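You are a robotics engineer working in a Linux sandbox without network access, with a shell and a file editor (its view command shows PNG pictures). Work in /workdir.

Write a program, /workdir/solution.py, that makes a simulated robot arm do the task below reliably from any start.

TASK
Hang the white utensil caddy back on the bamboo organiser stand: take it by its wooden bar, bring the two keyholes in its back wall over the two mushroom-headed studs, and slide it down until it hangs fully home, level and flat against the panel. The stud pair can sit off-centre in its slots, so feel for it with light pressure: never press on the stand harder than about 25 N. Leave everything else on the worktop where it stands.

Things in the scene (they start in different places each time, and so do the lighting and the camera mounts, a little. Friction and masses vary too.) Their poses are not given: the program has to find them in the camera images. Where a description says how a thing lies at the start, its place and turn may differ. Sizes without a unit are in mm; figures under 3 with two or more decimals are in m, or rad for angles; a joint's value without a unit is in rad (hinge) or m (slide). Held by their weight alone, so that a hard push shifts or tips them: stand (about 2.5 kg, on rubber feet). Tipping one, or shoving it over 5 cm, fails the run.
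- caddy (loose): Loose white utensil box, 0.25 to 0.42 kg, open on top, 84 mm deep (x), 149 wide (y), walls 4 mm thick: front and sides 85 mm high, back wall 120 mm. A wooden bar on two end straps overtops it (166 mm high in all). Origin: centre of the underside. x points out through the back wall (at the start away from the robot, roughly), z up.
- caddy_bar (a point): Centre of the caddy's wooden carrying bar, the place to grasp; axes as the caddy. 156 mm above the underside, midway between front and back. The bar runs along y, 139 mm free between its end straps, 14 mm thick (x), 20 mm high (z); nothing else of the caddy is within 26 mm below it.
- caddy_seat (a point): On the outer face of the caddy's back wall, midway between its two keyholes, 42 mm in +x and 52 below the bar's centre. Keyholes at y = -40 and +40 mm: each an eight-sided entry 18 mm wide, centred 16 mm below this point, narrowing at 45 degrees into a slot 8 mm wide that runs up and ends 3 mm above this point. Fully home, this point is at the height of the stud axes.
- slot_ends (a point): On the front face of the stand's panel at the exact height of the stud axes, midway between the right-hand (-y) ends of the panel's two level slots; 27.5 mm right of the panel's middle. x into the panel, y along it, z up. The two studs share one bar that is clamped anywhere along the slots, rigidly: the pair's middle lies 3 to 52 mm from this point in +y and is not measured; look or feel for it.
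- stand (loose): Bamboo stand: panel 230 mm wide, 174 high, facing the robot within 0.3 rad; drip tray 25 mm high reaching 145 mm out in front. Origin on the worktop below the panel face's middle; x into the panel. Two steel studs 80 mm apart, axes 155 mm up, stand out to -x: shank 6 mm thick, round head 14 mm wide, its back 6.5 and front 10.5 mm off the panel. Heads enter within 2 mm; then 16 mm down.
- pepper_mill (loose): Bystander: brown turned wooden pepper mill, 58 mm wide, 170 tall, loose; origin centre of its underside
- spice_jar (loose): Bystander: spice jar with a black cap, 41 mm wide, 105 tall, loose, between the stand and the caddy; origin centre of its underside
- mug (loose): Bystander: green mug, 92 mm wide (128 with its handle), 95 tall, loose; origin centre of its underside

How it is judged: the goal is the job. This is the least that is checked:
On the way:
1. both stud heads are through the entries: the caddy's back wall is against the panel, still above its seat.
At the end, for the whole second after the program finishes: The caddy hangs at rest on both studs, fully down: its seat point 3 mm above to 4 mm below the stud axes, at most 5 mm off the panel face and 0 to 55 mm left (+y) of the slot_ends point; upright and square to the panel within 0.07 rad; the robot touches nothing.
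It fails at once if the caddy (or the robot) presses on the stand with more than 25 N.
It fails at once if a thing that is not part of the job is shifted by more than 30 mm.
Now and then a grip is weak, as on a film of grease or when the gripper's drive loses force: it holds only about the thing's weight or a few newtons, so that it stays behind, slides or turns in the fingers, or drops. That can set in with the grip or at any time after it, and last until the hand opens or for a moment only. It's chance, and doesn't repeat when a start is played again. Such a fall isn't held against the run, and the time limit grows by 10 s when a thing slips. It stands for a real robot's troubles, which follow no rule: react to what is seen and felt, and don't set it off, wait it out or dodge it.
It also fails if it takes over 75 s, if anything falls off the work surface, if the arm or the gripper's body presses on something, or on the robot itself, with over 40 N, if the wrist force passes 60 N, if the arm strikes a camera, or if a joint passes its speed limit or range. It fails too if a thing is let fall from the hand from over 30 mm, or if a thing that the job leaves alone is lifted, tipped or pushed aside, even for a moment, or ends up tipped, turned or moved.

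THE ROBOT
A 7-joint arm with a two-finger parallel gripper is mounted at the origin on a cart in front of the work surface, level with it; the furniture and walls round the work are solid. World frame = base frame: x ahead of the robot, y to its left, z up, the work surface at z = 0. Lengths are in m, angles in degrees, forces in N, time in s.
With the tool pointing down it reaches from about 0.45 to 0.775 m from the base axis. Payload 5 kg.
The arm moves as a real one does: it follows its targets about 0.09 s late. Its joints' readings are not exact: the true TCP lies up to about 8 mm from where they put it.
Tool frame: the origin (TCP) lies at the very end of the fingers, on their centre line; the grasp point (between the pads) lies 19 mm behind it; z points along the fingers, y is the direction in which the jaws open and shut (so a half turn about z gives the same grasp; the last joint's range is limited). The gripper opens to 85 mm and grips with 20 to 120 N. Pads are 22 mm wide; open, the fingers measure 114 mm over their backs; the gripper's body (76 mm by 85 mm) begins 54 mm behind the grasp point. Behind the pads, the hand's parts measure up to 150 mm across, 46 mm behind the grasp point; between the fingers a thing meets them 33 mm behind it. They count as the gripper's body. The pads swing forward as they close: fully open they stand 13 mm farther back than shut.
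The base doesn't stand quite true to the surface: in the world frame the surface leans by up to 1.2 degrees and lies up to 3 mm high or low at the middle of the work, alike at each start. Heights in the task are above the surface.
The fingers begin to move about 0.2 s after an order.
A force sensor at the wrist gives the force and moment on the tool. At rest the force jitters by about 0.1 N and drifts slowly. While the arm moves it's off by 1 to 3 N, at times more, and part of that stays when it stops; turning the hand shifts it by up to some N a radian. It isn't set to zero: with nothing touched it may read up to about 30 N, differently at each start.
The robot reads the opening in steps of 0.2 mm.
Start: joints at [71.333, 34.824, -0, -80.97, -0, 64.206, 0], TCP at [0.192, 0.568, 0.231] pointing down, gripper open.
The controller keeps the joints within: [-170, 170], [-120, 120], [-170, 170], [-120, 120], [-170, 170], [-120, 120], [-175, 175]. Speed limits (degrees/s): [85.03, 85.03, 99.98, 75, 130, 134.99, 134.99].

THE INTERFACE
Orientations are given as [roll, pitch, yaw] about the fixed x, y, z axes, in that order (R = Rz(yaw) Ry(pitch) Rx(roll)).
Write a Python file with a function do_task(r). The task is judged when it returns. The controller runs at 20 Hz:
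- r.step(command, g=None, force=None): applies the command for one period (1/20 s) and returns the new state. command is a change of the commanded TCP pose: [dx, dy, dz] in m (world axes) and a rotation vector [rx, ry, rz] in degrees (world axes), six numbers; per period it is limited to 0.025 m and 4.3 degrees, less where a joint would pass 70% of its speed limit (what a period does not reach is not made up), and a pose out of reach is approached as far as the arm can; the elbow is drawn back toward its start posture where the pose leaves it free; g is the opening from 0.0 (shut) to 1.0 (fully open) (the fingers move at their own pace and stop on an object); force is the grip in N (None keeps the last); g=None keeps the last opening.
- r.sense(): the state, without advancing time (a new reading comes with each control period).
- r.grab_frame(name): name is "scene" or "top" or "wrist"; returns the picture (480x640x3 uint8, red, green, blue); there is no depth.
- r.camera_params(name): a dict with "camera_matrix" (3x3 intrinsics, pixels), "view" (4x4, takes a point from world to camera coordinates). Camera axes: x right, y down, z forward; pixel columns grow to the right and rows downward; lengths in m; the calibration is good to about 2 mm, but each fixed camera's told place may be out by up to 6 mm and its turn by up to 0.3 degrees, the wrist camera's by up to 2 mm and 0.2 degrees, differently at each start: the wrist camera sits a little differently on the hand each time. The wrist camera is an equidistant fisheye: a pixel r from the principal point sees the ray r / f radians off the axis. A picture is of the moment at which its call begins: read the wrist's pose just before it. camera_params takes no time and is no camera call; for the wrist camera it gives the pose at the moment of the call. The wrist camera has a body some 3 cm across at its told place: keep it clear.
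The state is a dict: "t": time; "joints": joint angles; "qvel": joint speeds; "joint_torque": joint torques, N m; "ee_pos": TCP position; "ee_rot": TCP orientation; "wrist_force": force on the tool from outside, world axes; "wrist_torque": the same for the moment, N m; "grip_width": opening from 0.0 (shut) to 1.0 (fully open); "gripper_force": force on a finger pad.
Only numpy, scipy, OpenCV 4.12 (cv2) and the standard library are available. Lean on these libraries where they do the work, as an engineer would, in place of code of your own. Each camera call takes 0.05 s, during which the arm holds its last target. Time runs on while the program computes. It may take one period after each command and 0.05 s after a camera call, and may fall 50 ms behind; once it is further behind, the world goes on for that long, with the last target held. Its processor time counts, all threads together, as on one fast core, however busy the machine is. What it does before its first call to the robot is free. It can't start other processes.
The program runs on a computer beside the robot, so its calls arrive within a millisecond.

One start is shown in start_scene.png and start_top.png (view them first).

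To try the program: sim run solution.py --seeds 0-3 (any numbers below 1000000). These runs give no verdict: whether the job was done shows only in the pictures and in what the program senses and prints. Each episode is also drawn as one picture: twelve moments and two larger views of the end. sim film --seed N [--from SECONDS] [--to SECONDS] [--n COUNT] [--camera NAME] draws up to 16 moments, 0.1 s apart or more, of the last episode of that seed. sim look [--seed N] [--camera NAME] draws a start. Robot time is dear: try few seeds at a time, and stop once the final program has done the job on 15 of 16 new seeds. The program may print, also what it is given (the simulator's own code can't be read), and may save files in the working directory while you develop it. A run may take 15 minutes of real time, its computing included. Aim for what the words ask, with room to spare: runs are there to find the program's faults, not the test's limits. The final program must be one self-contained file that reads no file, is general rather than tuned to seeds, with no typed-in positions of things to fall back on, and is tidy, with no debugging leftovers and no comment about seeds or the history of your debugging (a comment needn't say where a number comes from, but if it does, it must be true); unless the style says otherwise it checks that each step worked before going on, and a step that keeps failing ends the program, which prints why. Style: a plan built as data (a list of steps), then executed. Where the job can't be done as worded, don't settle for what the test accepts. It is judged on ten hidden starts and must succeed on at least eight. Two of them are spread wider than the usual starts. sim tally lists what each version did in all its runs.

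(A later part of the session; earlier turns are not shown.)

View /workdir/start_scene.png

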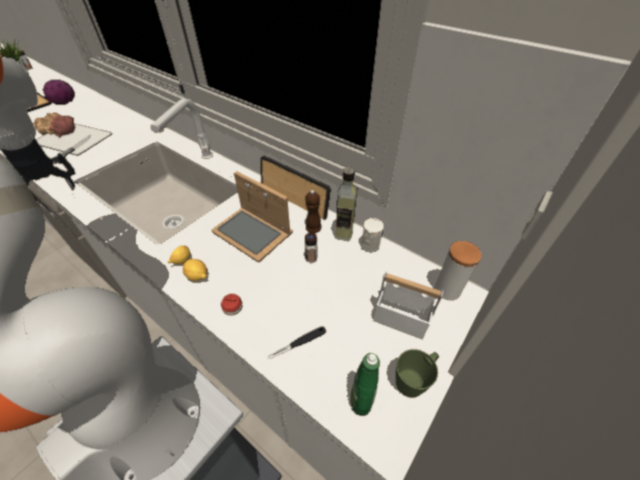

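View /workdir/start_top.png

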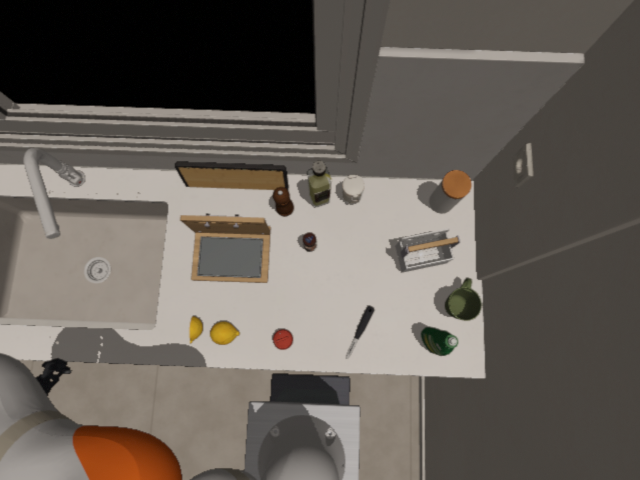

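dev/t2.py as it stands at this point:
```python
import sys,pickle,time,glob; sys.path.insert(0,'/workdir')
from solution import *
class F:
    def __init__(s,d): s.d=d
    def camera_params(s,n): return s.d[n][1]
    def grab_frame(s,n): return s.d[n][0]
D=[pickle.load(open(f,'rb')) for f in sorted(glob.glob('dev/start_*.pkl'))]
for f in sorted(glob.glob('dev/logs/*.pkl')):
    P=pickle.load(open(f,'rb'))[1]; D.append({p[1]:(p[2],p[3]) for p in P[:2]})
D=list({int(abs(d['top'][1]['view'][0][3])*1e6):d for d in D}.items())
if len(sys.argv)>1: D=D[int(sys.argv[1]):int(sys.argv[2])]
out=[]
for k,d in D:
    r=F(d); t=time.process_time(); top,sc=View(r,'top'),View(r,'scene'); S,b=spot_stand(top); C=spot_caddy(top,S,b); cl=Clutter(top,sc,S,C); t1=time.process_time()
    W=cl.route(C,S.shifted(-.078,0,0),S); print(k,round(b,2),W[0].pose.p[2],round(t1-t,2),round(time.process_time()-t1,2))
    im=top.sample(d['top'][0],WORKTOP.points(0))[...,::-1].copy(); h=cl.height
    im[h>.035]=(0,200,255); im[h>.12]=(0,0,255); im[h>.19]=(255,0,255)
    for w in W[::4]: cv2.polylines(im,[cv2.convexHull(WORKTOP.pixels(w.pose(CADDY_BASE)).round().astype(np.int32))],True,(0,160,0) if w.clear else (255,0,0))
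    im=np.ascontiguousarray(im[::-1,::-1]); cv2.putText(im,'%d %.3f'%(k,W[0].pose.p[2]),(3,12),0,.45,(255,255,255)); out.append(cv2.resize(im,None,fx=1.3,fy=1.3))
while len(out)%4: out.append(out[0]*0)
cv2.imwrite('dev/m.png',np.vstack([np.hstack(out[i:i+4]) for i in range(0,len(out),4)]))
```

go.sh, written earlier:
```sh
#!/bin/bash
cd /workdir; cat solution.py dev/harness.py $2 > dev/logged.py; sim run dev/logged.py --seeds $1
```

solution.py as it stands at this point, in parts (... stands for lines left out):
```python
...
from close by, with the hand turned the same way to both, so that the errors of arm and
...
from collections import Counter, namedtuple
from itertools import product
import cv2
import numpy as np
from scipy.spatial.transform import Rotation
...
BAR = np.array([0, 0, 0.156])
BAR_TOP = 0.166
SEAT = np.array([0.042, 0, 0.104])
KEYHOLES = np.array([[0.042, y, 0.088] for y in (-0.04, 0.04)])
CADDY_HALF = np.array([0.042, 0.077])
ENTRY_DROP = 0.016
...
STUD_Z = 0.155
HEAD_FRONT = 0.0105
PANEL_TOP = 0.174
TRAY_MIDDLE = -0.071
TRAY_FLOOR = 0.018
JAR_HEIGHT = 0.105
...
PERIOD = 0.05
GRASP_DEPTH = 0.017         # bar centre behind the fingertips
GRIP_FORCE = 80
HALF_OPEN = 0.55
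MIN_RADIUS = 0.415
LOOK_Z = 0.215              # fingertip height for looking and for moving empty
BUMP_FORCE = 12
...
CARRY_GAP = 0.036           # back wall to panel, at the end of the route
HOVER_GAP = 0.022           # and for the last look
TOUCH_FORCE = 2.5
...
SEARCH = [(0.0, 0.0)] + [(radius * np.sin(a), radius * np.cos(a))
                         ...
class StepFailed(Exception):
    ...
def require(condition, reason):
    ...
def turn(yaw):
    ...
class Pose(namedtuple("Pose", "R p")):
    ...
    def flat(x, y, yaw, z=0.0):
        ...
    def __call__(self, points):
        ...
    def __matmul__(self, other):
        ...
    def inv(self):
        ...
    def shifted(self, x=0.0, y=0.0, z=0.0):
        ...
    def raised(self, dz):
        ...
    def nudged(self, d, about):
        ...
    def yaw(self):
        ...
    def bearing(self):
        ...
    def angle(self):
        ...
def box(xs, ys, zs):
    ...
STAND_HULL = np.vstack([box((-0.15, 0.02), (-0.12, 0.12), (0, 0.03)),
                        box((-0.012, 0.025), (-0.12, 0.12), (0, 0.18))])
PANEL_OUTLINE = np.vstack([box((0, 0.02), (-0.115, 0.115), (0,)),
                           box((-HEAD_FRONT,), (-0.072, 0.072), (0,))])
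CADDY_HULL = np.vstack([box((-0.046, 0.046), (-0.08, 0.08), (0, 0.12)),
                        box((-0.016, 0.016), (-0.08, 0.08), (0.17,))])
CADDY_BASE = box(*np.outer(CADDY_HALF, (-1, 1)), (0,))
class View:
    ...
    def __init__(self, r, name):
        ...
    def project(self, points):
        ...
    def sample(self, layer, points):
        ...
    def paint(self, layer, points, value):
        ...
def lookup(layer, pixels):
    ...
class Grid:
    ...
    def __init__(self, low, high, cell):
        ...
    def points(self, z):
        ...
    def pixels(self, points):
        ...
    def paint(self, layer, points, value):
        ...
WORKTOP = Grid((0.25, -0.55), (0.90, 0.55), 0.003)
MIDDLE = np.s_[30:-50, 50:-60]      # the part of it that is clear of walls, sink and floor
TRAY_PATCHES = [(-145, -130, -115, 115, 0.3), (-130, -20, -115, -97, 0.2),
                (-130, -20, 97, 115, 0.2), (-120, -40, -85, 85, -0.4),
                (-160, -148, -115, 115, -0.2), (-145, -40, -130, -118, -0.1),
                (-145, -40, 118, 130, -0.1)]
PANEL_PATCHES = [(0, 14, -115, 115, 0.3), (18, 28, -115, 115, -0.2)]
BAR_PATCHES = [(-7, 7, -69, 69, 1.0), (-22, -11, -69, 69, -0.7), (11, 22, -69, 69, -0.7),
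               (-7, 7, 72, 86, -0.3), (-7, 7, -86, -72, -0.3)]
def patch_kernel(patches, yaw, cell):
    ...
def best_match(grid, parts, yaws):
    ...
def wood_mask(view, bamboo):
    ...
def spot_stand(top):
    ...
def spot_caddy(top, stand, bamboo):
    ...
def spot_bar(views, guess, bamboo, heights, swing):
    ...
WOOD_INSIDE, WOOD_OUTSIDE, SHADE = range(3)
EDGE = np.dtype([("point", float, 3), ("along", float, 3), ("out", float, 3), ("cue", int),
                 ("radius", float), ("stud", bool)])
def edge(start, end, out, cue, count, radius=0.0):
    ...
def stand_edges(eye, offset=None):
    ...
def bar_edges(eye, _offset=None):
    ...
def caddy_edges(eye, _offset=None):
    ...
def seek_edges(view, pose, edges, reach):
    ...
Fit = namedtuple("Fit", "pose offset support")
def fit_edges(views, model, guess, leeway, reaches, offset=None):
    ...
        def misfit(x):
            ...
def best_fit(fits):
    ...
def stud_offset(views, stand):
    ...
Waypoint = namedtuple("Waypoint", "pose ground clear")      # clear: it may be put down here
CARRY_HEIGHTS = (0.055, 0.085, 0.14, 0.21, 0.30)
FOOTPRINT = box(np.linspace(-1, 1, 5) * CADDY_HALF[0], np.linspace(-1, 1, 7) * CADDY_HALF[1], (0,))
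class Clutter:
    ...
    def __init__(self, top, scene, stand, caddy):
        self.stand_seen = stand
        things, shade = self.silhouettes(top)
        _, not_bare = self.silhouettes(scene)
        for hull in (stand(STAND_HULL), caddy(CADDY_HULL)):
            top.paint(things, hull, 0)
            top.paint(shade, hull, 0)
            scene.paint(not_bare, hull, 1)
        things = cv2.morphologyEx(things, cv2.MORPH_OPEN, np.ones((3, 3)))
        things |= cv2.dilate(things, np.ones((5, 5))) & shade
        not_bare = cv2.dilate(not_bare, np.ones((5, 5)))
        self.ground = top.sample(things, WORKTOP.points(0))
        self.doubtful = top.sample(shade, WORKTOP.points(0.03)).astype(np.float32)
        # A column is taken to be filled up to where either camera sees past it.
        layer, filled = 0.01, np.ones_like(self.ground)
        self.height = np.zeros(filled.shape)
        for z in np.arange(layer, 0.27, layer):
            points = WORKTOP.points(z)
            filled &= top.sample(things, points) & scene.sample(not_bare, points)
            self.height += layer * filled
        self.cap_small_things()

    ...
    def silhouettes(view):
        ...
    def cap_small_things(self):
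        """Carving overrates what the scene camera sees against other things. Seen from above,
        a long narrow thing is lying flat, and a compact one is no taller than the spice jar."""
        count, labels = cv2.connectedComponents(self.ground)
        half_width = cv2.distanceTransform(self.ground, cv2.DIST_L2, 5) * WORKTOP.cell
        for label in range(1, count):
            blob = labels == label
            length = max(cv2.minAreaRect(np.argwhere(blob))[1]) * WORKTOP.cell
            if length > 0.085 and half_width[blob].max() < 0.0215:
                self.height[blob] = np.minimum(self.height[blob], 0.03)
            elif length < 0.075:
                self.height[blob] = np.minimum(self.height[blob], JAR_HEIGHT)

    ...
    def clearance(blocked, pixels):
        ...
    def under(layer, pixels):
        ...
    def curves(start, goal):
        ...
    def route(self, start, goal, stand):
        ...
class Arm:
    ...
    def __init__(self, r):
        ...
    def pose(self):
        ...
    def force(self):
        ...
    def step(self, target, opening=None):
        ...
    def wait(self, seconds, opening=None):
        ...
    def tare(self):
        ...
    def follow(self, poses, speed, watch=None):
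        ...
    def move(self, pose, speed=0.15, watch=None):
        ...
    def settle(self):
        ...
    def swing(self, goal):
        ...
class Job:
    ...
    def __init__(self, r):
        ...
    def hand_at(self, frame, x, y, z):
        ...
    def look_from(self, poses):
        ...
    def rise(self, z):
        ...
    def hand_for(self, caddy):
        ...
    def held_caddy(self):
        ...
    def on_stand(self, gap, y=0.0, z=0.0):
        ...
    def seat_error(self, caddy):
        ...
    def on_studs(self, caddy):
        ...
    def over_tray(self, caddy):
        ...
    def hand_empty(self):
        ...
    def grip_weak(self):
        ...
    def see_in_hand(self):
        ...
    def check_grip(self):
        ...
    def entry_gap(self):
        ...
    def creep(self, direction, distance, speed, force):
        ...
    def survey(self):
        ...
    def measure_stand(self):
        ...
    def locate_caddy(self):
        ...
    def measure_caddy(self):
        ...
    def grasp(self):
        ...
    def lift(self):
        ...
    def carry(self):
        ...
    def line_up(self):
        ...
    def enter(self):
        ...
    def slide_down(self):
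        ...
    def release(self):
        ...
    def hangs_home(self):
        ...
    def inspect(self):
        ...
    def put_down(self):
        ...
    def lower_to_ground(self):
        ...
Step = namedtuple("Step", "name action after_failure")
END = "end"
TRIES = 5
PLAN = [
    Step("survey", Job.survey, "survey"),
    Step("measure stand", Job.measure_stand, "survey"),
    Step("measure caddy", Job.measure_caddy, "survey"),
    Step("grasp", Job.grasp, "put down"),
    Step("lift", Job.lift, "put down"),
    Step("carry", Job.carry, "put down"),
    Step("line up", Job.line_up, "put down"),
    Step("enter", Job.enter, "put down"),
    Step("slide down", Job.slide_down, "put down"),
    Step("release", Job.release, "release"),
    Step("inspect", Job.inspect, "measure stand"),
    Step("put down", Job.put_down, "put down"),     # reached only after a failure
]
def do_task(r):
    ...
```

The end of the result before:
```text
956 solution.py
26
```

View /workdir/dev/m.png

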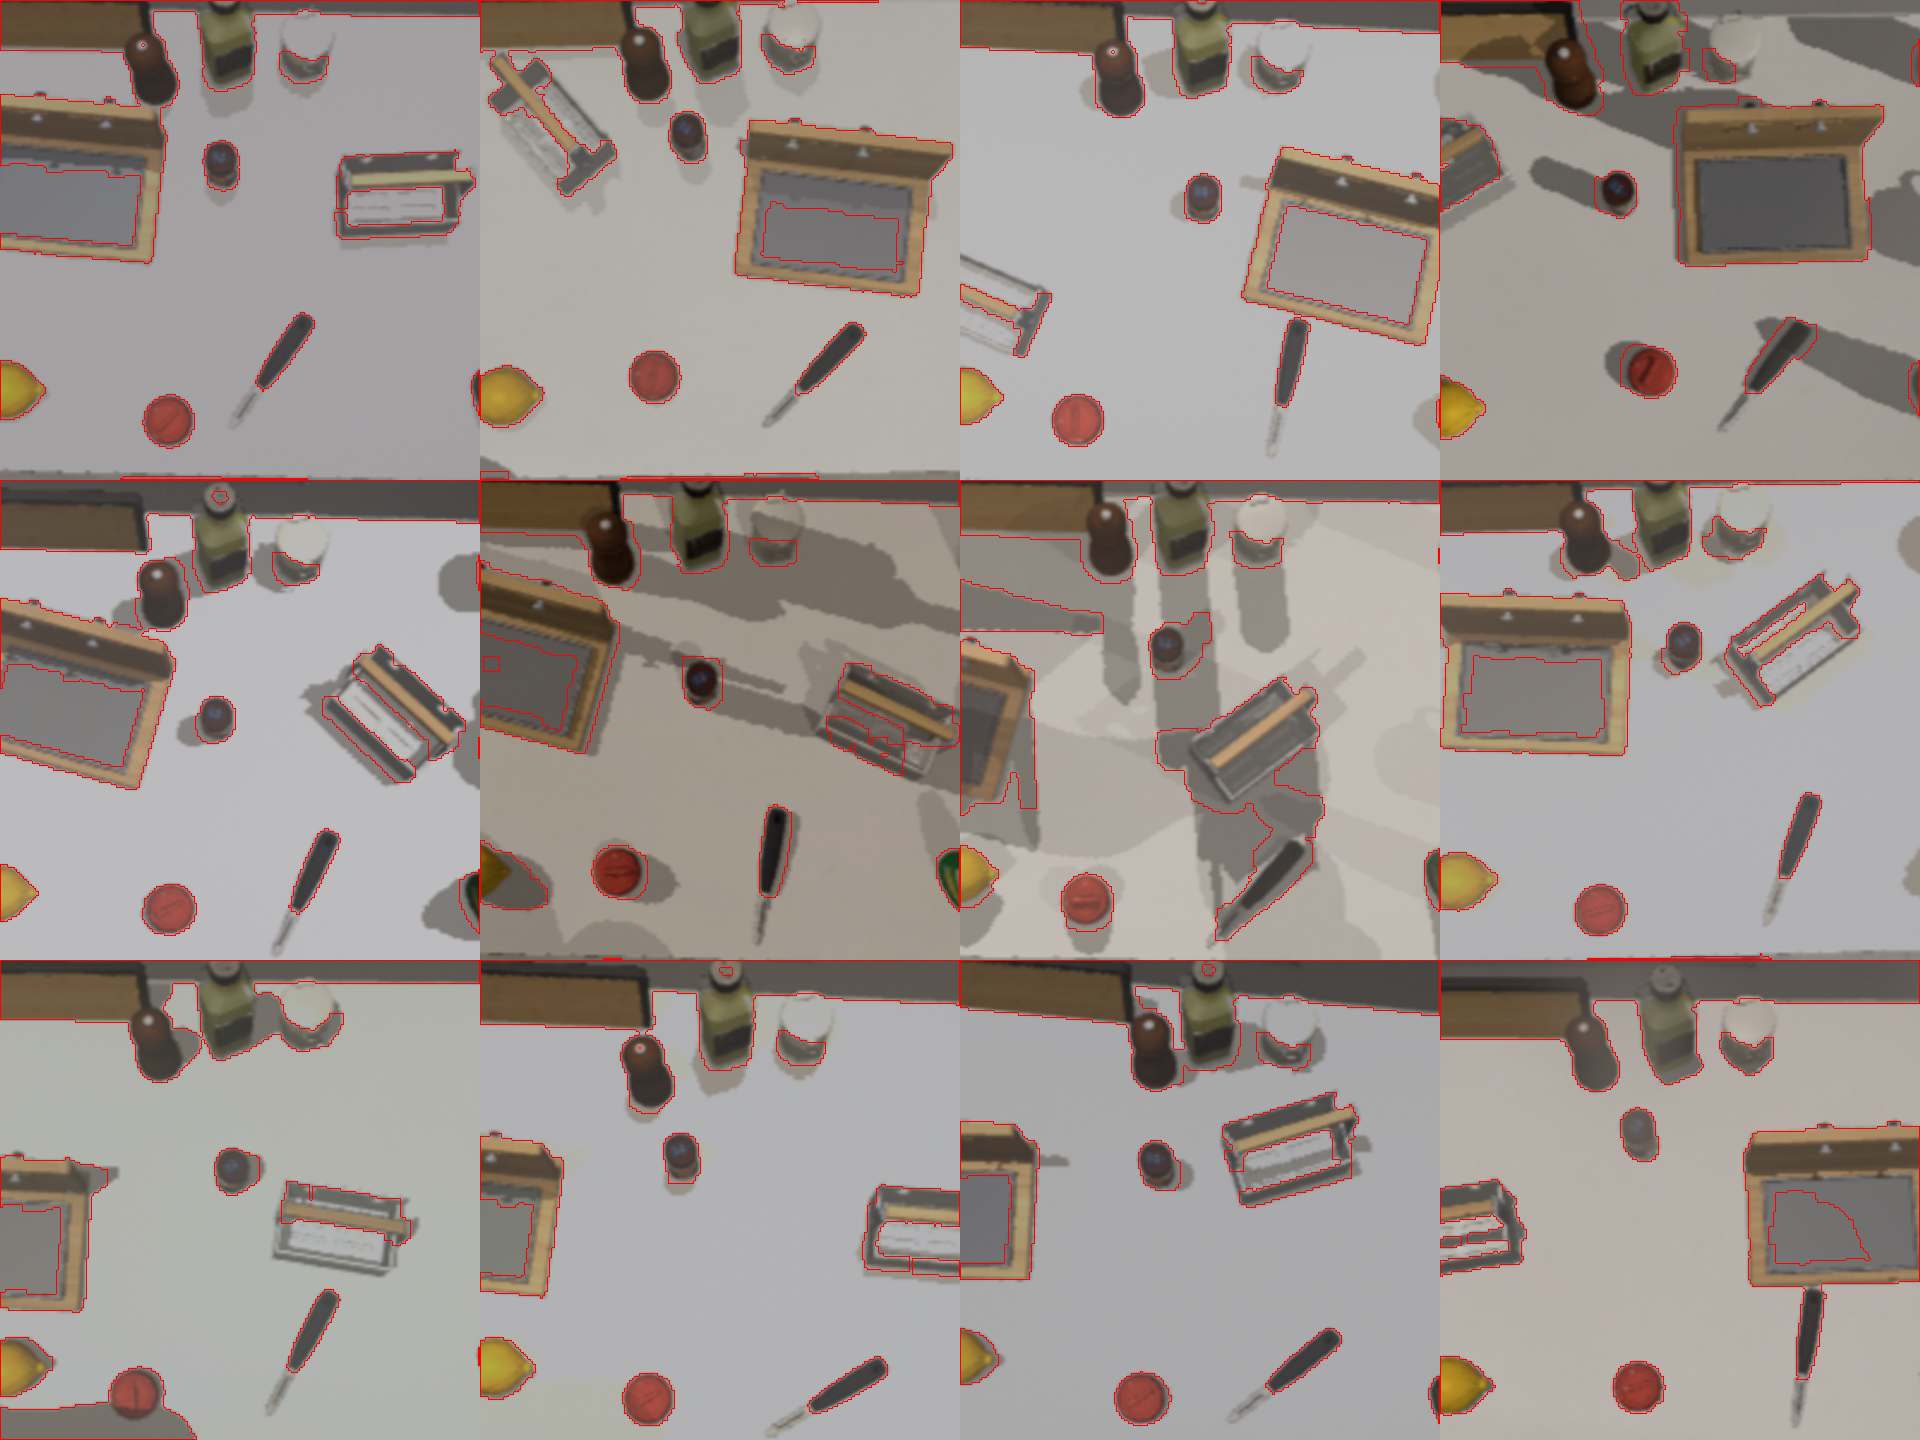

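```bash
cd /workdir; for s in 13 23 25 28 30 41; do dev/go.sh $s | grep -v "drawn\|printed\|1 run" | cut -c1-200; done; OMP_NUM_THREADS=1 python3 dev/t2.py >/dev/null; cat > dev/t8.py <<'E'
exec(open('dev/t2.py').read().split('out=[]')[0])
for k,d in D:
    r=F(d); top,sc=View(r,'top'),View(r,'scene'); S,b=spot_stand(top); C=spot_caddy(top,S,b); cl=Clutter(top,sc,S,C)
    n,lab=cv2.connectedComponents(cl.ground); hw=cv2.distanceTransform(cl.ground, cv2.DIST_L2, 5)*3; o=[]
    for l in range(1,n):
        B=lab==l; c=np.argwhere(B).mean(0)*.003+WORKTOP.low
        if .36<c[0]<.72 and abs(c[1])<.22 and B.sum()>30: o.append('(%.2f %.2f L%d w%d h%d)'%(*c,max(cv2.minAreaRect(np.argwhere(B))[1])*3,hw[B].max(),cl.height[B].max()*1e3))
    print(k,*o)
E
python3 dev/t8.py
```

View /workdir/dev/m.png

```text
seed 13: ran (41.44 s, 1.64 s of it while the program computed)
  peaks (forces smoothed over 0.04 s; joint_speed as a share of its limit): {'wrist_N': 3.63, 'joint_speed': 0.49}
      0.0 survey stand [ 0.61 -0.17 -0.16] caddy [ 0.67  0.18 -0.85] side 1 
      0.8 measure stand off 23.4 rpy [ 1.21  0.12 -8.51] n293
      6.6 measure caddy z 1.8 rpy [  0.41   0.54 -50.54] n235
      10.0 grasp  n81
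    12.4 s, grasp: the grip has lost its force
      14.1 measure caddy z 1.6 rpy [  0.39   0.57 -50.66] n87 n103 n103 n114 n119 n146
      15.9 grasp  n70
    18.3 s, grasp: the grip has lost its force
      20.0 measure caddy z 1.5 rpy [  0.26   0.56 -50.81] n98 n95 n99 n123 n127 n149
      21.9 grasp  n79 n81 dk(0.0 0.3 0.1 0.2)
      24.3 lift h=0.056 n83 dk(-0.1 0.2 -0.2 -0.1)
      28.9 line up  n79 dk(-0.1 0.5 -0.0 0.3) n112 ds[-0.5 -0.2 -0.1]
      29.9 enter seat [ 0.8  0.  15.7] F [-0.   0.   0.1] n80 dk(-0.1 0.5 0.0 0.3) n78 dk(-0.3 0.5 -0.2 0.1)
      33.2 slide down seat [0.8 0.  0.2] F [-0.7  0.5  4.3] n73 dk(-0.2 0.4 -0.3 -0.1)
      38.1 inspect seat [3.  0.5 0.1] ang 0.022 n94 n127 n111 n127 n168 n244
    The caddy hangs: seat 3.0 mm off the panel and +0.1 mm from the stud axes, 0.022 rad from square.
      key 13850
seed 23: ran (28.98 s, 1.08 s of it while the program computed)
  peaks (forces smoothed over 0.04 s; joint_speed as a share of its limit): {'wrist_N': 7.18, 'joint_speed': 0.48}
      0.0 survey stand [ 0.66  0.19 -0.24] caddy [ 0.53 -0.26 -0.45] side 1 
      0.7 measure stand off -1.1 rpy [  0.58   0.1  -13.63] n258
      4.7 measure caddy z -4.4 rpy [  1.01   0.54 -24.36] n251
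      8.2 grasp  n76 n77 dk(-0.0 0.2 0.1 0.2)
      10.6 lift h=0.049 n76 dk(0.0 0.2 0.0 0.1)
      16.5 line up  n84 dk(0.1 0.4 0.1 0.3) n116 ds[-0.2  0.4  0.2]
      17.4 enter seat [ 0.8 -0.1 15.6] F [-0.1  0.2  0.3] n85 dk(0.1 0.4 0.0 0.3) n84 dk(-0.1 0.4 -0.4 -0.0)
      20.9 slide down seat [ 0.9 -0.1  0.1] F [-0.7 -0.4  5. ] n87 dk(0.2 0.4 -0.2 0.1)
      25.8 inspect seat [ 2.7 -0.4  0.2] ang 0.020 n84 n103 n109 n113 n164 n259
    The caddy hangs: seat 2.7 mm off the panel and +0.2 mm from the stud axes, 0.020 rad from square.
      key 72735
seed 25: ran (29.42 s, 1.18 s of it while the program computed)
  peaks (forces smoothed over 0.04 s; joint_speed as a share of its limit): {'wrist_N': 4.14, 'joint_speed': 0.46}
      0.0 survey stand [ 0.59  0.28 -0.24] caddy [ 0.5  -0.12  0.65] side 1 
      0.7 measure stand off -22.3 rpy [  0.67   0.24 -14.06] n277
      4.2 measure caddy z -3.1 rpy [ 0.77 -0.28 37.61] n253
      7.5 grasp  n75 n83 dk(0.1 -0.1 -0.9 -0.6)
      9.9 lift h=0.136 n80 dk(0.1 -0.2 -0.7 -0.5)
      16.1 line up  n82 dk(0.0 0.4 -0.6 0.0) n121 ds[-0.1  0.4  0.2]
      17.9 enter seat [ 0.6 -0.1 15.7] F [0.  0.1 0.1] n82 dk(0.0 0.4 -0.6 0.0) n80 dk(-0.2 0.3 -1.0 -0.5)
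      21.4 slide down seat [ 0.8 -0.   0.7] F [-0.5  0.3  4. ] n79 dk(0.1 0.2 -0.9 -0.5)
      26.2 inspect seat [ 2.8 -0.2  0.3] ang 0.021 n102 n125 n118 n117 n184 n253
    The caddy hangs: seat 2.8 mm off the panel and +0.3 mm from the stud axes, 0.021 rad from square.
      key 63167
seed 28: ran (28.1 s, 1.15 s of it while the program computed)
  peaks (forces smoothed over 0.04 s; joint_speed as a share of its limit): {'wrist_N': 5.65, 'joint_speed': 0.48}
      0.0 survey stand [ 0.65  0.15 -0.28] caddy [ 0.66 -0.2   0.8 ] side 1 
      0.7 measure stand off 13.7 rpy [  0.83   0.19 -16.39] n247
      4.9 measure caddy z -5.0 rpy [ 0.9  -0.63 46.82] n210
      8.1 grasp  n64 n74 dk(-0.0 -0.2 -1.1 -0.9)
      10.5 lift h=0.049 n73 dk(-0.0 -0.2 -1.1 -0.9)
      15.9 line up  n75 dk(-0.0 -0.1 -0.7 -0.3) n108 ds[-0.1  0.2  0. ]
      16.8 enter seat [ 0.7 -0.1 15.6] F [ 0.3  0.1 -0. ] n75 dk(-0.0 -0.1 -0.7 -0.4) n74 dk(-0.2 -0.1 -1.1 -0.7)
      20.2 slide down seat [0.9 0.  0.8] F [-0.8  0.5  4.3] n74 dk(0.0 -0.1 -1.0 -0.7)
      24.9 inspect seat [ 2.6 -0.5  0.3] ang 0.021 n92 n112 n109 n98 n148 n245
    The caddy hangs: seat 2.6 mm off the panel and +0.3 mm from the stud axes, 0.021 rad from square.
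      key 211
seed 30: ran (28.6 s, 1.1 s of it while the program computed)
  peaks (forces smoothed over 0.04 s; joint_speed as a share of its limit): {'wrist_N': 5.99, 'joint_speed': 0.52}
      0.0 survey stand [0.66 0.22 0.04] caddy [ 0.54 -0.27 -0.8 ] side 1 
      0.7 measure stand off 4.2 rpy [0.79 0.29 2.89] n252
      4.8 measure caddy z -6.7 rpy [  0.93   1.08 -46.41] n238
      8.2 grasp  n73 n74 dk(-0.0 -0.0 -0.1 -0.3)
      10.7 lift h=0.046 n71 dk(-0.1 0.6 -0.6 -0.2)
      16.5 line up  n89 dk(0.0 0.0 0.1 -0.1) n115 ds[-0.2  0.1  0.2]
      17.4 enter seat [ 0.8 -0.1 15.7] F [0.1 0.2 0.2] n89 dk(0.0 0.0 0.1 -0.1) n83 dk(-0.2 0.1 -0.4 -0.6)
      20.8 slide down seat [ 0.9 -0.   1.2] F [-0.9 -0.3  4.2] n83 dk(0.1 0.2 -0.3 -0.4)
      25.4 inspect seat [ 3.  -0.1  1.2] ang 0.025 n87 n110 n115 n100 n151 n240
    The caddy hangs: seat 3.0 mm off the panel and +1.2 mm from the stud axes, 0.025 rad from square.
      key 43315
seed 41: ran (31.52 s, 1.12 s of it while the program computed)
  peaks (forces smoothed over 0.04 s; joint_speed as a share of its limit): {'wrist_N': 4.79, 'joint_speed': 0.46}
      0.0 survey stand [ 0.6  -0.23  0.04] caddy [0.52 0.24 0.15] side 1 
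      0.8 measure stand off -8.2 rpy [ 1.04 -0.24  1.98] n296
      7.1 measure caddy z 1.7 rpy [0.31 0.1  9.01] n219
      10.9 grasp  n65 n74 dk(0.0 0.2 0.5 0.4)
      13.3 lift h=0.056 n74 dk(-0.1 0.2 0.5 0.4)
      18.9 line up  n84 dk(-0.0 0.4 0.7 0.7) n113 ds[-0.4 -0.   0.1]
      19.8 enter seat [ 0.7  0.1 15.6] F [-0.5 -0.1 -0.2] n84 dk(-0.0 0.4 0.7 0.7) n80 dk(-0.3 0.2 0.5 0.4)
      23.3 slide down seat [ 0.8  0.1 -0.2] F [-0.9  0.8  4.6] n81 dk(-0.1 0.4 0.4 0.4)
      28.3 inspect seat [2.6 0.4 0.2] ang 0.020 n91 n100 n82 n108 n156 n250
    The caddy hangs: seat 2.6 mm off the panel and +0.2 mm from the stud axes, 0.020 rad from square.
      key 38320
23452 (0.39 -0.13 L113 w14 h30) (0.38 0.05 L64 w31 h105) (0.65 0.05 L63 w25 h105)
27982 (0.38 -0.11 L111 w15 h30) (0.36 0.10 L66 w31 h105) (0.64 0.01 L67 w25 h105)
13850 (0.36 0.06 L63 w31 h105) (0.38 -0.16 L116 w14 h30) (0.67 0.02 L66 w25 h105)
14437 (0.50 -0.01 L111 w17 h30) (0.64 -0.03 L66 w27 h105)
15670 (0.37 0.11 L72 w32 h105) (0.65 -0.01 L69 w27 h105)
211 (0.38 -0.14 L114 w15 h30) (0.37 0.11 L66 w32 h105) (0.64 -0.02 L72 w24 h105)
2528 (0.38 0.04 L63 w31 h105) (0.58 -0.13 L64 w23 h105)
26308 (0.37 -0.10 L114 w15 h30) (0.38 0.01 L60 w29 h105) (0.65 -0.02 L63 w24 h105)
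38320 (0.40 -0.19 L111 w15 h30) (0.65 0.02 L72 w23 h105)
43315 (0.37 -0.13 L114 w16 h30) (0.65 -0.01 L72 w25 h105)
49816 (0.40 -0.12 L110 w16 h30) (0.61 0.04 L63 w24 h105)
57210 (0.40 -0.10 L109 w14 h30) (0.63 -0.02 L66 w24 h105)
63167 (0.37 -0.15 L204 w30 h260) (0.45 -0.05 L21 w8 h105) (0.49 -0.01 L51 w15 h105) (0.62 -0.01 L75 w30 h260) (0.66 0.10 L48 w18 h105)
72735 (0.38 -0.13 L114 w18 h30) (0.59 -0.04 L69 w27 h105)
```

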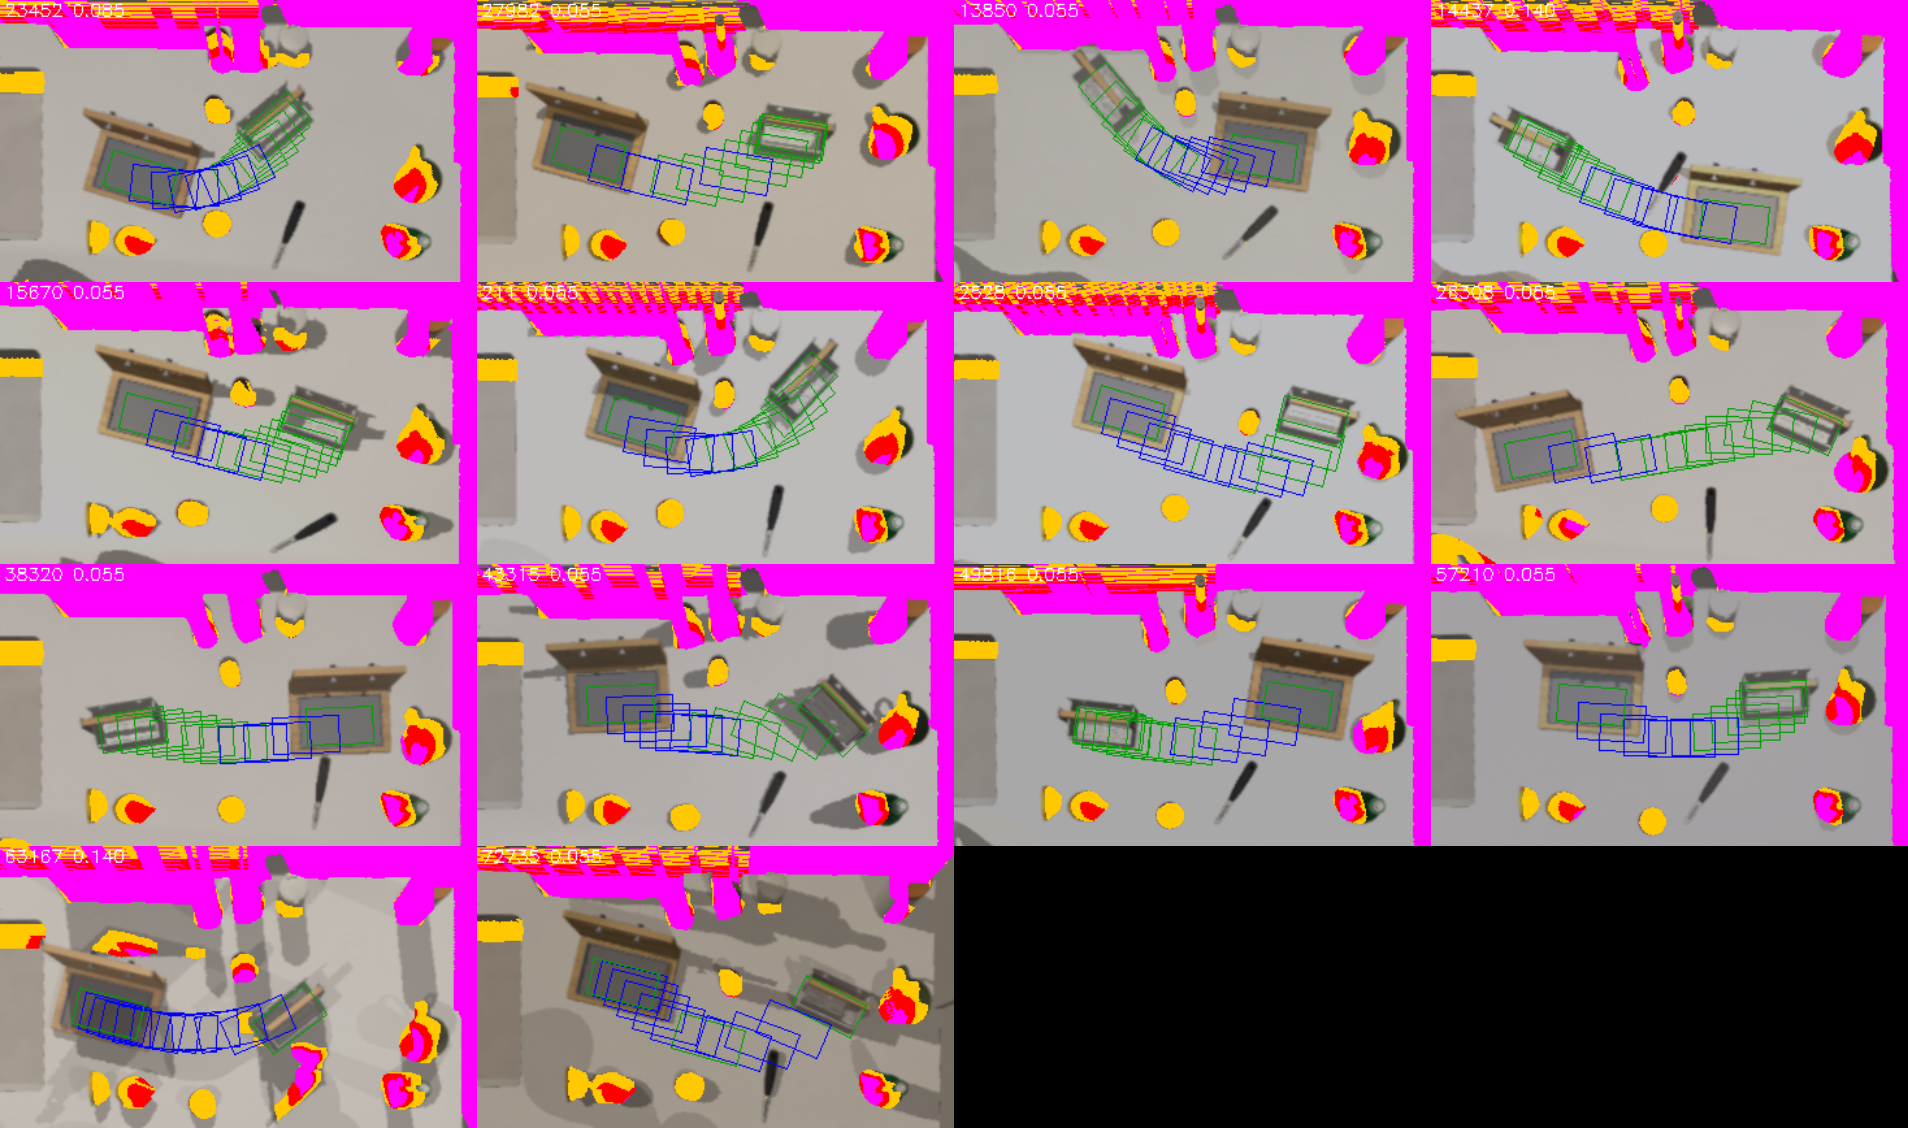

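```bash
cd /workdir; sed -i 's/length > 0.085 and half_width\[blob\].max() < 0.0215/length > 0.095 and half_width[blob].max() < 0.02/; s/layer, filled = 0.01, np.ones_like(self.ground)/layer, filled = 0.01, self.ground.copy()/' solution.py; OMP_NUM_THREADS=1 python3 dev/t2.py | cut -d' ' -f1,3 | tr '\n' ';'; echo; sim run solution.py --seeds 5000-5007
```

```text
23452 0.085;27982 0.055;13850 0.055;14437 0.055;15670 0.055;211 0.055;2528 0.055;26308 0.055;38320 0.055;43315 0.055;49816 0.055;57210 0.055;63167 0.14;72735 0.055;
seed 5000: ran (31.26 s, 1.06 s of it while the program computed)
  peaks (forces smoothed over 0.04 s; joint_speed as a share of its limit): {'wrist_N': 4.51, 'joint_speed': 0.55}
  printed:
    The caddy hangs: seat 3.2 mm off the panel and +0.4 mm from the stud axes, 0.021 rad from square.
seed 5001: ran (31.29 s, 1.14 s of it while the program computed)
  peaks (forces smoothed over 0.04 s; joint_speed as a share of its limit): {'wrist_N': 4.39, 'joint_speed': 0.45}
  printed:
    The caddy hangs: seat 3.2 mm off the panel and +0.2 mm from the stud axes, 0.020 rad from square.
seed 5002: ran (29.04 s, 1.14 s of it while the program computed)
  peaks (forces smoothed over 0.04 s; joint_speed as a share of its limit): {'wrist_N': 4.41, 'joint_speed': 0.49}
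  printed:
    The caddy hangs: seat 2.5 mm off the panel and +0.3 mm from the stud axes, 0.022 rad from square.
seed 5003: ran (26.87 s, 1.27 s of it while the program computed)
  peaks (forces smoothed over 0.04 s; joint_speed as a share of its limit): {'wrist_N': 4.54, 'joint_speed': 0.47}
  printed:
    The caddy hangs: seat 2.8 mm off the panel and +0.2 mm from the stud axes, 0.021 rad from square.
seed 5004: ran (28.56 s, 1.01 s of it while the program computed)
  peaks (forces smoothed over 0.04 s; joint_speed as a share of its limit): {'wrist_N': 6.68, 'joint_speed': 0.49}
  printed:
    The caddy hangs: seat 3.0 mm off the panel and +0.6 mm from the stud axes, 0.021 rad from square.
seed 5005: ran (29.82 s, 1.07 s of it while the program computed)
  peaks (forces smoothed over 0.04 s; joint_speed as a share of its limit): {'wrist_N': 4.61, 'joint_speed': 0.38}
  printed:
    The caddy hangs: seat 3.1 mm off the panel and +0.2 mm from the stud axes, 0.021 rad from square.
seed 5006: ran (27.29 s, 1.04 s of it while the program computed)
  peaks (forces smoothed over 0.04 s; joint_speed as a share of its limit): {'wrist_N': 6.86, 'joint_speed': 0.45}
  printed:
    The caddy hangs: seat 2.6 mm off the panel and +0.7 mm from the stud axes, 0.022 rad from square.
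seed 5007: ran (29.41 s, 1.01 s of it while the program computed)
  peaks (forces smoothed over 0.04 s; joint_speed as a share of its limit): {'wrist_N': 4.94, 'joint_speed': 0.47}
  printed:
    The caddy hangs: seat 3.1 mm off the panel and +1.1 mm from the stud axes, 0.024 rad from square.
seed 5000 drawn, picture: /workdir/pics/film_46_5000.png
seed 5001 drawn, picture: /workdir/pics/film_46_5001.png
seed 5002 drawn, picture: /workdir/pics/film_46_5002.png
seed 5003 drawn, picture: /workdir/pics/film_46_5003.png
seed 5004 drawn, picture: /workdir/pics/film_46_5004.png
seed 5005 drawn, picture: /workdir/pics/film_46_5005.png
seed 5006 drawn, picture: /workdir/pics/film_46_5006.png
seed 5007 drawn, picture: /workdir/pics/film_46_5007.png
8 run
```

```bash
cd /workdir; sim run solution.py --seeds 5008-5015 | grep -v drawn; python3 - <<'E'
import cv2,glob,numpy as np,subprocess,re
for part,seeds in enumerate((range(5000,5008),range(5008,5016))):
    o=[]
    for s in seeds:
        im=cv2.imread(sorted(glob.glob('pics/film_*_%d.png'%s))[-1])
        f=re.search(r'/workdir\S+png',subprocess.run(['sim','look','--seed',str(s),'--camera','top'],capture_output=True,text=True).stdout).group()
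        st=cv2.resize(cv2.imread(f),(600,450))[110:380,130:500]; en=im[675:1125,600:1200][110:380,130:500]
        o.append(cv2.putText(np.hstack([cv2.resize(im[675:1005,150:450],(245,270)),st,en]),str(s),(5,20),0,.7,(0,0,255),2))
    cv2.imwrite('dev/end%d.png'%part,np.vstack([np.hstack(o[i:i+2]) for i in range(0,8,2)]))
E
```

View /workdir/dev/end0.png

View /workdir/dev/end1.png

```text
seed 5008: ran (28.12 s, 1.18 s of it while the program computed)
  peaks (forces smoothed over 0.04 s; joint_speed as a share of its limit): {'wrist_N': 4.51, 'joint_speed': 0.53}
  printed:
    The caddy hangs: seat 2.8 mm off the panel and +0.6 mm from the stud axes, 0.023 rad from square.
seed 5009: ran (31.81 s, 1.16 s of it while the program computed)
  peaks (forces smoothed over 0.04 s; joint_speed as a share of its limit): {'wrist_N': 4.19, 'joint_speed': 0.55}
  printed:
    The caddy hangs: seat 2.9 mm off the panel and +0.4 mm from the stud axes, 0.020 rad from square.
seed 5010: ran (26.53 s, 0.88 s of it while the program computed)
  peaks (forces smoothed over 0.04 s; joint_speed as a share of its limit): {'wrist_N': 5.31, 'joint_speed': 0.39}
  printed:
    The caddy hangs: seat 2.8 mm off the panel and +0.5 mm from the stud axes, 0.018 rad from square.
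seed 5011: ran (28.42 s, 1.18 s of it while the program computed)
  peaks (forces smoothed over 0.04 s; joint_speed as a share of its limit): {'wrist_N': 4.84, 'joint_speed': 0.48}
  printed:
    The caddy hangs: seat 2.7 mm off the panel and +0.4 mm from the stud axes, 0.024 rad from square.
seed 5012: ran (28.26 s, 0.81 s of it while the program computed)
  peaks (forces smoothed over 0.04 s; joint_speed as a share of its limit): {'wrist_N': 5.64, 'joint_speed': 0.42}
  printed:
    The caddy hangs: seat 2.6 mm off the panel and +0.4 mm from the stud axes, 0.021 rad from square.
seed 5013: ran (27.59 s, 0.94 s of it while the program computed)
  peaks (forces smoothed over 0.04 s; joint_speed as a share of its limit): {'wrist_N': 7.15, 'joint_speed': 0.44}
  printed:
    The caddy hangs: seat 2.8 mm off the panel and +0.7 mm from the stud axes, 0.020 rad from square.
seed 5014: ran (29.48 s, 1.23 s of it while the program computed)
  peaks (forces smoothed over 0.04 s; joint_speed as a share of its limit): {'wrist_N': 4.54, 'joint_speed': 0.48}
  printed:
    The caddy hangs: seat 2.7 mm off the panel and -0.1 mm from the stud axes, 0.019 rad from square.
seed 5015: ran (30.79 s, 1.04 s of it while the program computed)
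  peaks (forces smoothed over 0.04 s; joint_speed as a share of its limit): {'wrist_N': 3.63, 'joint_speed': 0.41}
  printed:
    The caddy hangs: seat 2.8 mm off the panel and +0.5 mm from the stud axes, 0.020 rad from square.
8 run
```

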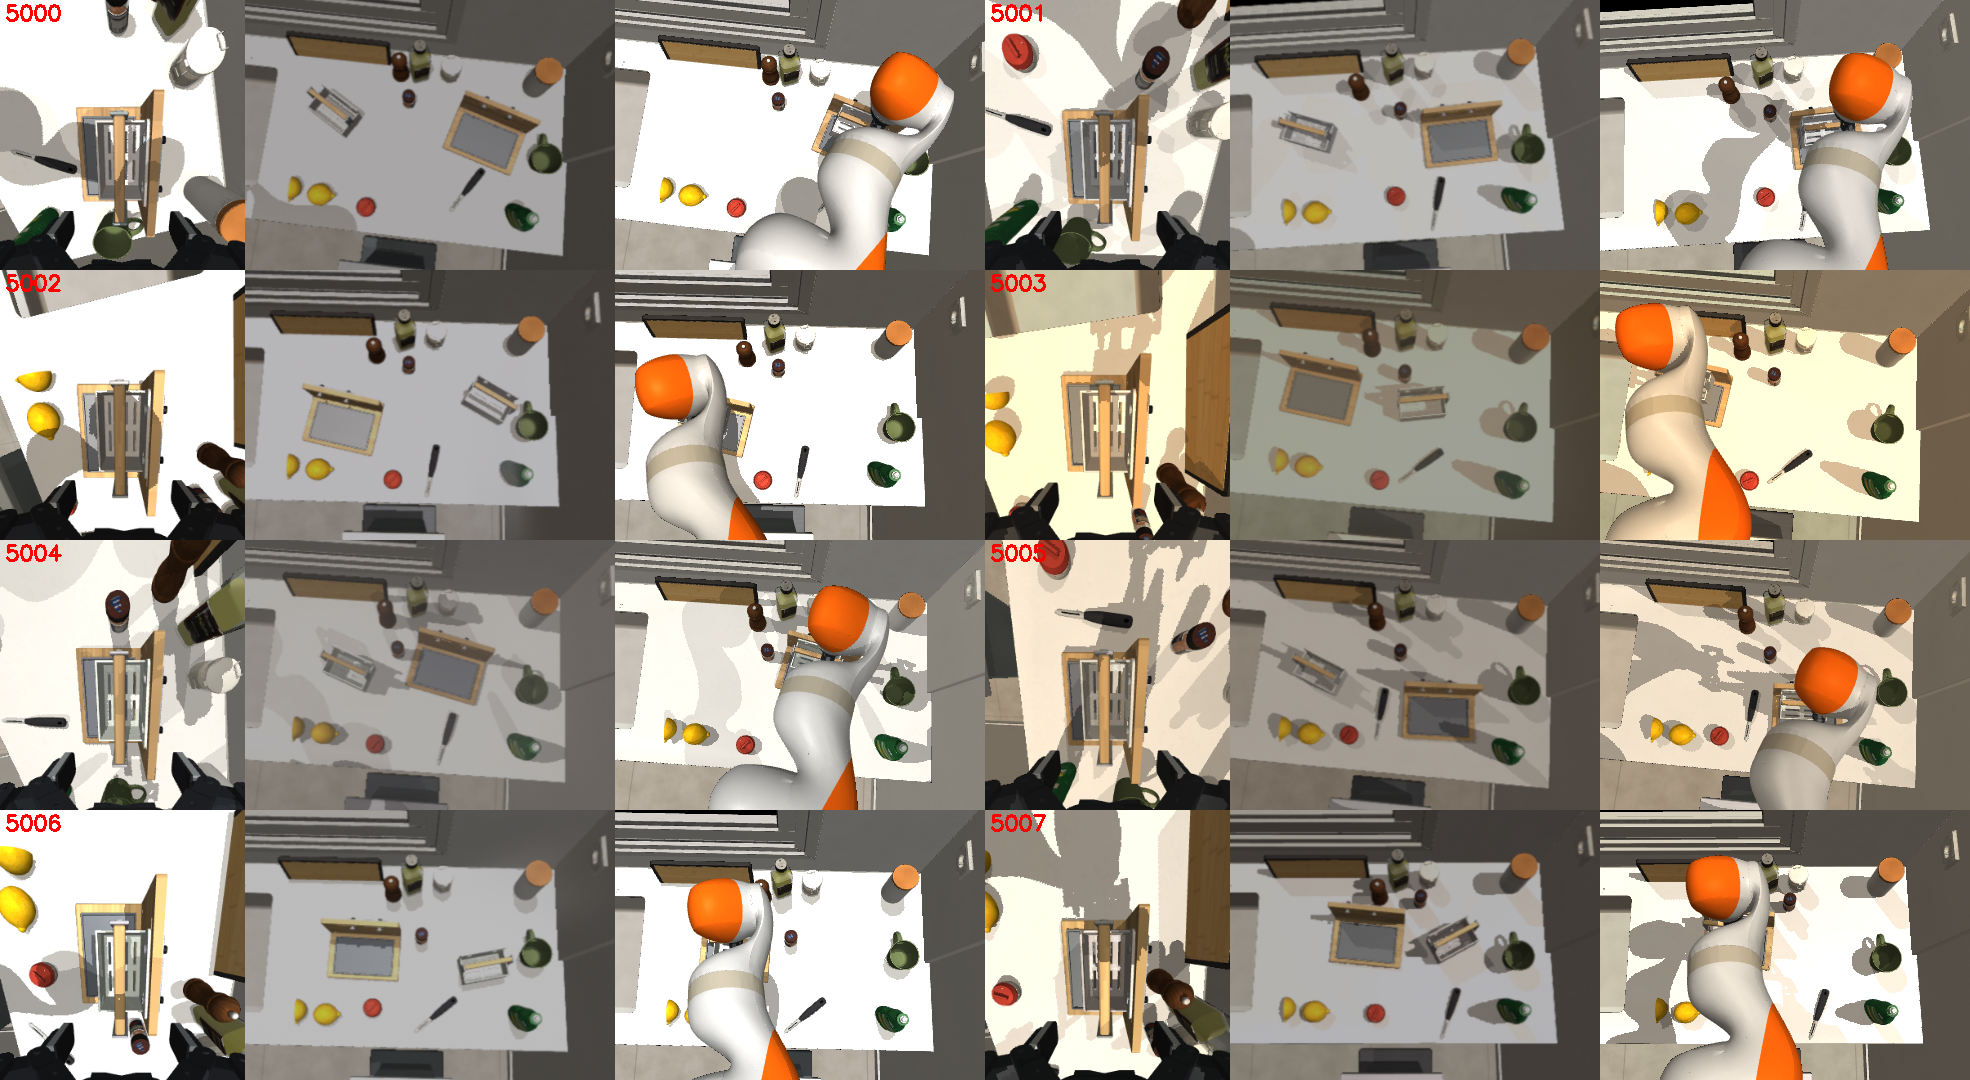

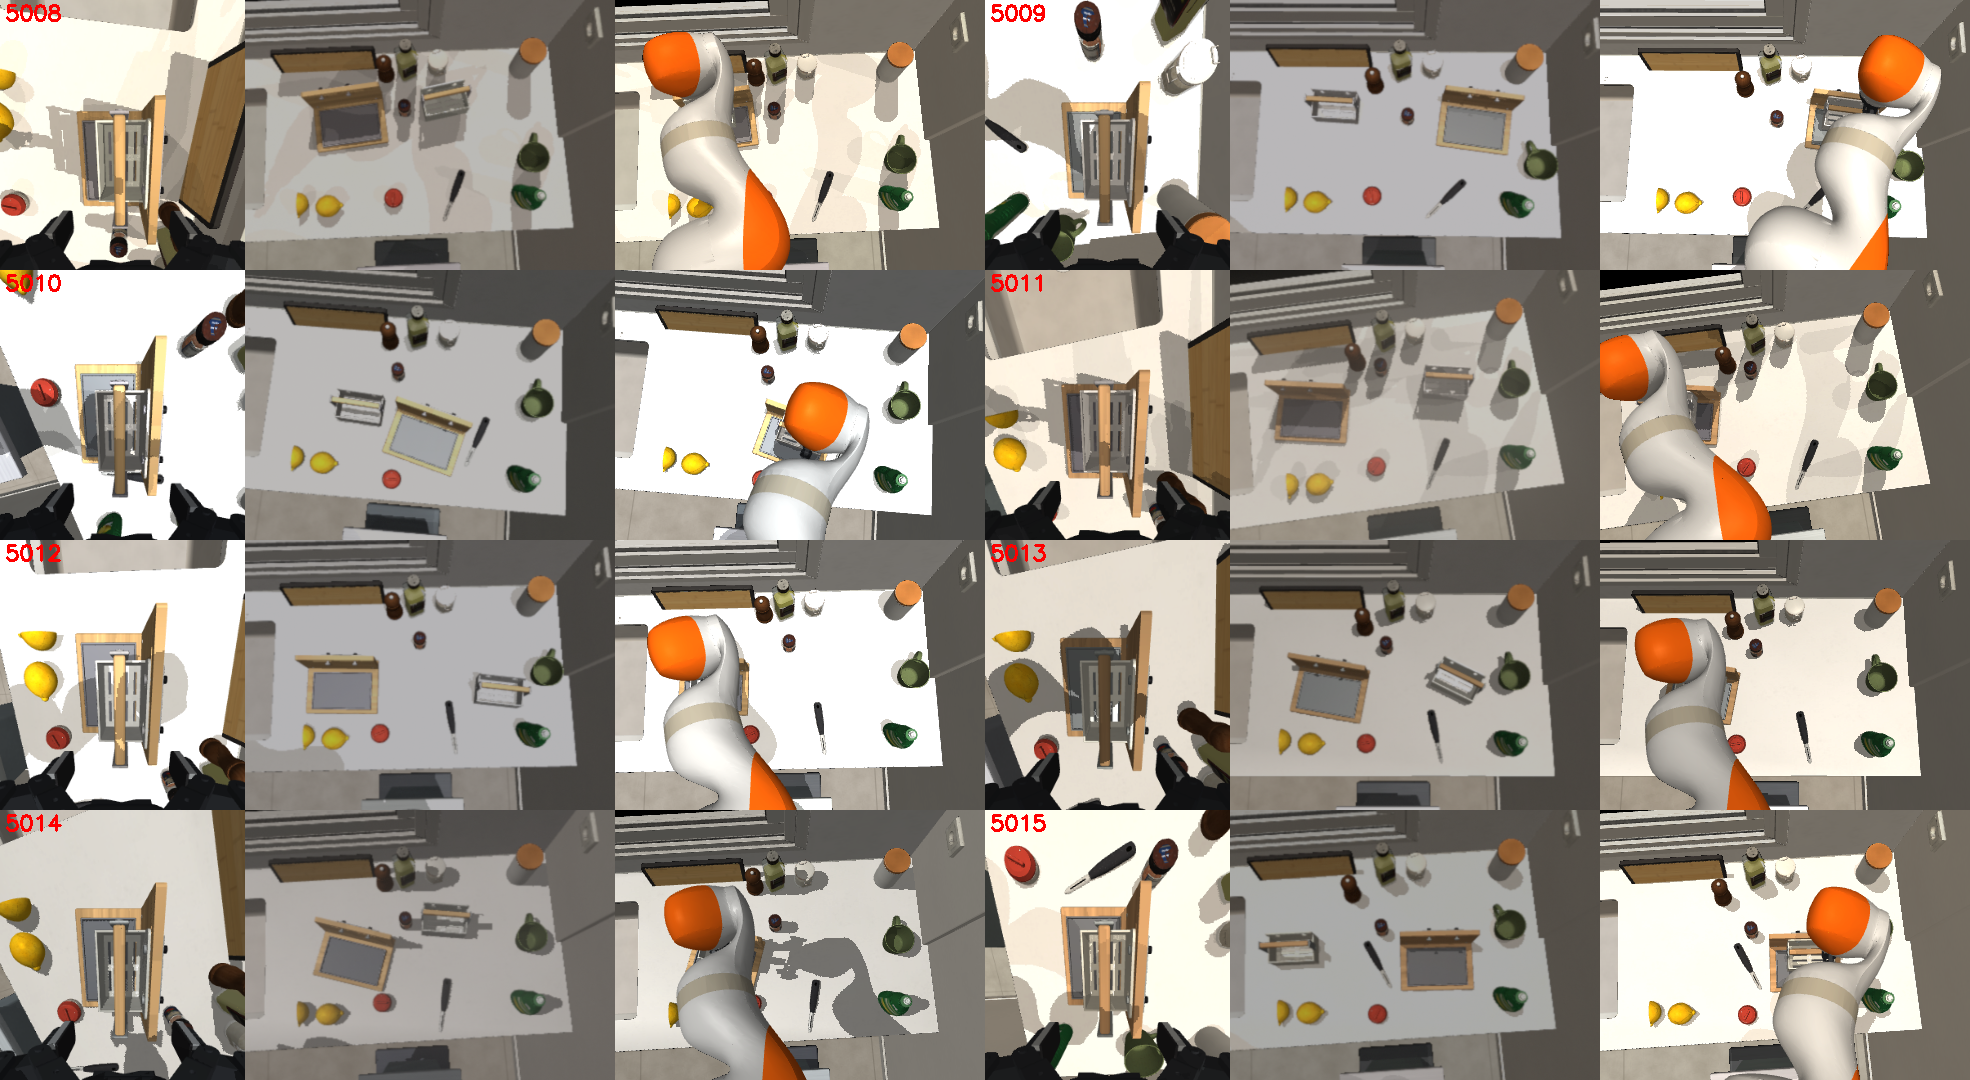

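```bash
cd /workdir; sim tally | cut -c1-200 | tail -40; grep -n -i "seed\|debug\|open(\|pickle" solution.py
```

```text
version 1, dev/cap.py: 2 runs, on seeds 0-1; peak wrist force 0 N, highest fall 0 mm, largest shift of a thing to be left alone 1 mm
version 2, dev/g1.py: 2 runs, on seeds 0-1; peak wrist force 3 N, highest fall 0 mm, largest shift of a thing to be left alone 1 mm
version 3, dev/logged.py: 2 runs, on seeds 0-1; peak wrist force 5 N, highest fall 0 mm, largest shift of a thing to be left alone 1 mm
version 4, dev/logged.py: 6 runs, on seeds 2-7; peak wrist force 6 N, highest fall 0 mm, largest shift of a thing to be left alone 1 mm
version 5, dev/logged.py: 6 runs, on seeds 0-5; peak wrist force 12 N, highest fall 55 mm, largest shift of a thing to be left alone 1 mm
version 6, dev/logged.py: 6 runs, on seeds 0-5; peak wrist force 6 N, highest fall 103 mm, largest shift of a thing to be left alone 1 mm
version 7, dev/logged.py: 5 runs, on seeds 1-3,6-7; peak wrist force 35 N, highest fall 30 mm, largest shift of a thing to be left alone 1 mm
version 8, dev/logged.py: 3 runs, on seeds 1-3; peak wrist force 6 N, highest fall 0 mm, largest shift of a thing to be left alone 1 mm
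version 9, dev/logged.py: 6 runs, on seeds 13,23,25,28,30,41; peak wrist force 7 N, highest fall 0 mm, largest shift of a thing to be left alone 1 mm
version 10, solution.py as it stands: 16 runs, on seeds 5000-5015; peak wrist force 7 N, highest fall 0 mm, largest shift of a thing to be left alone 1 mm
```

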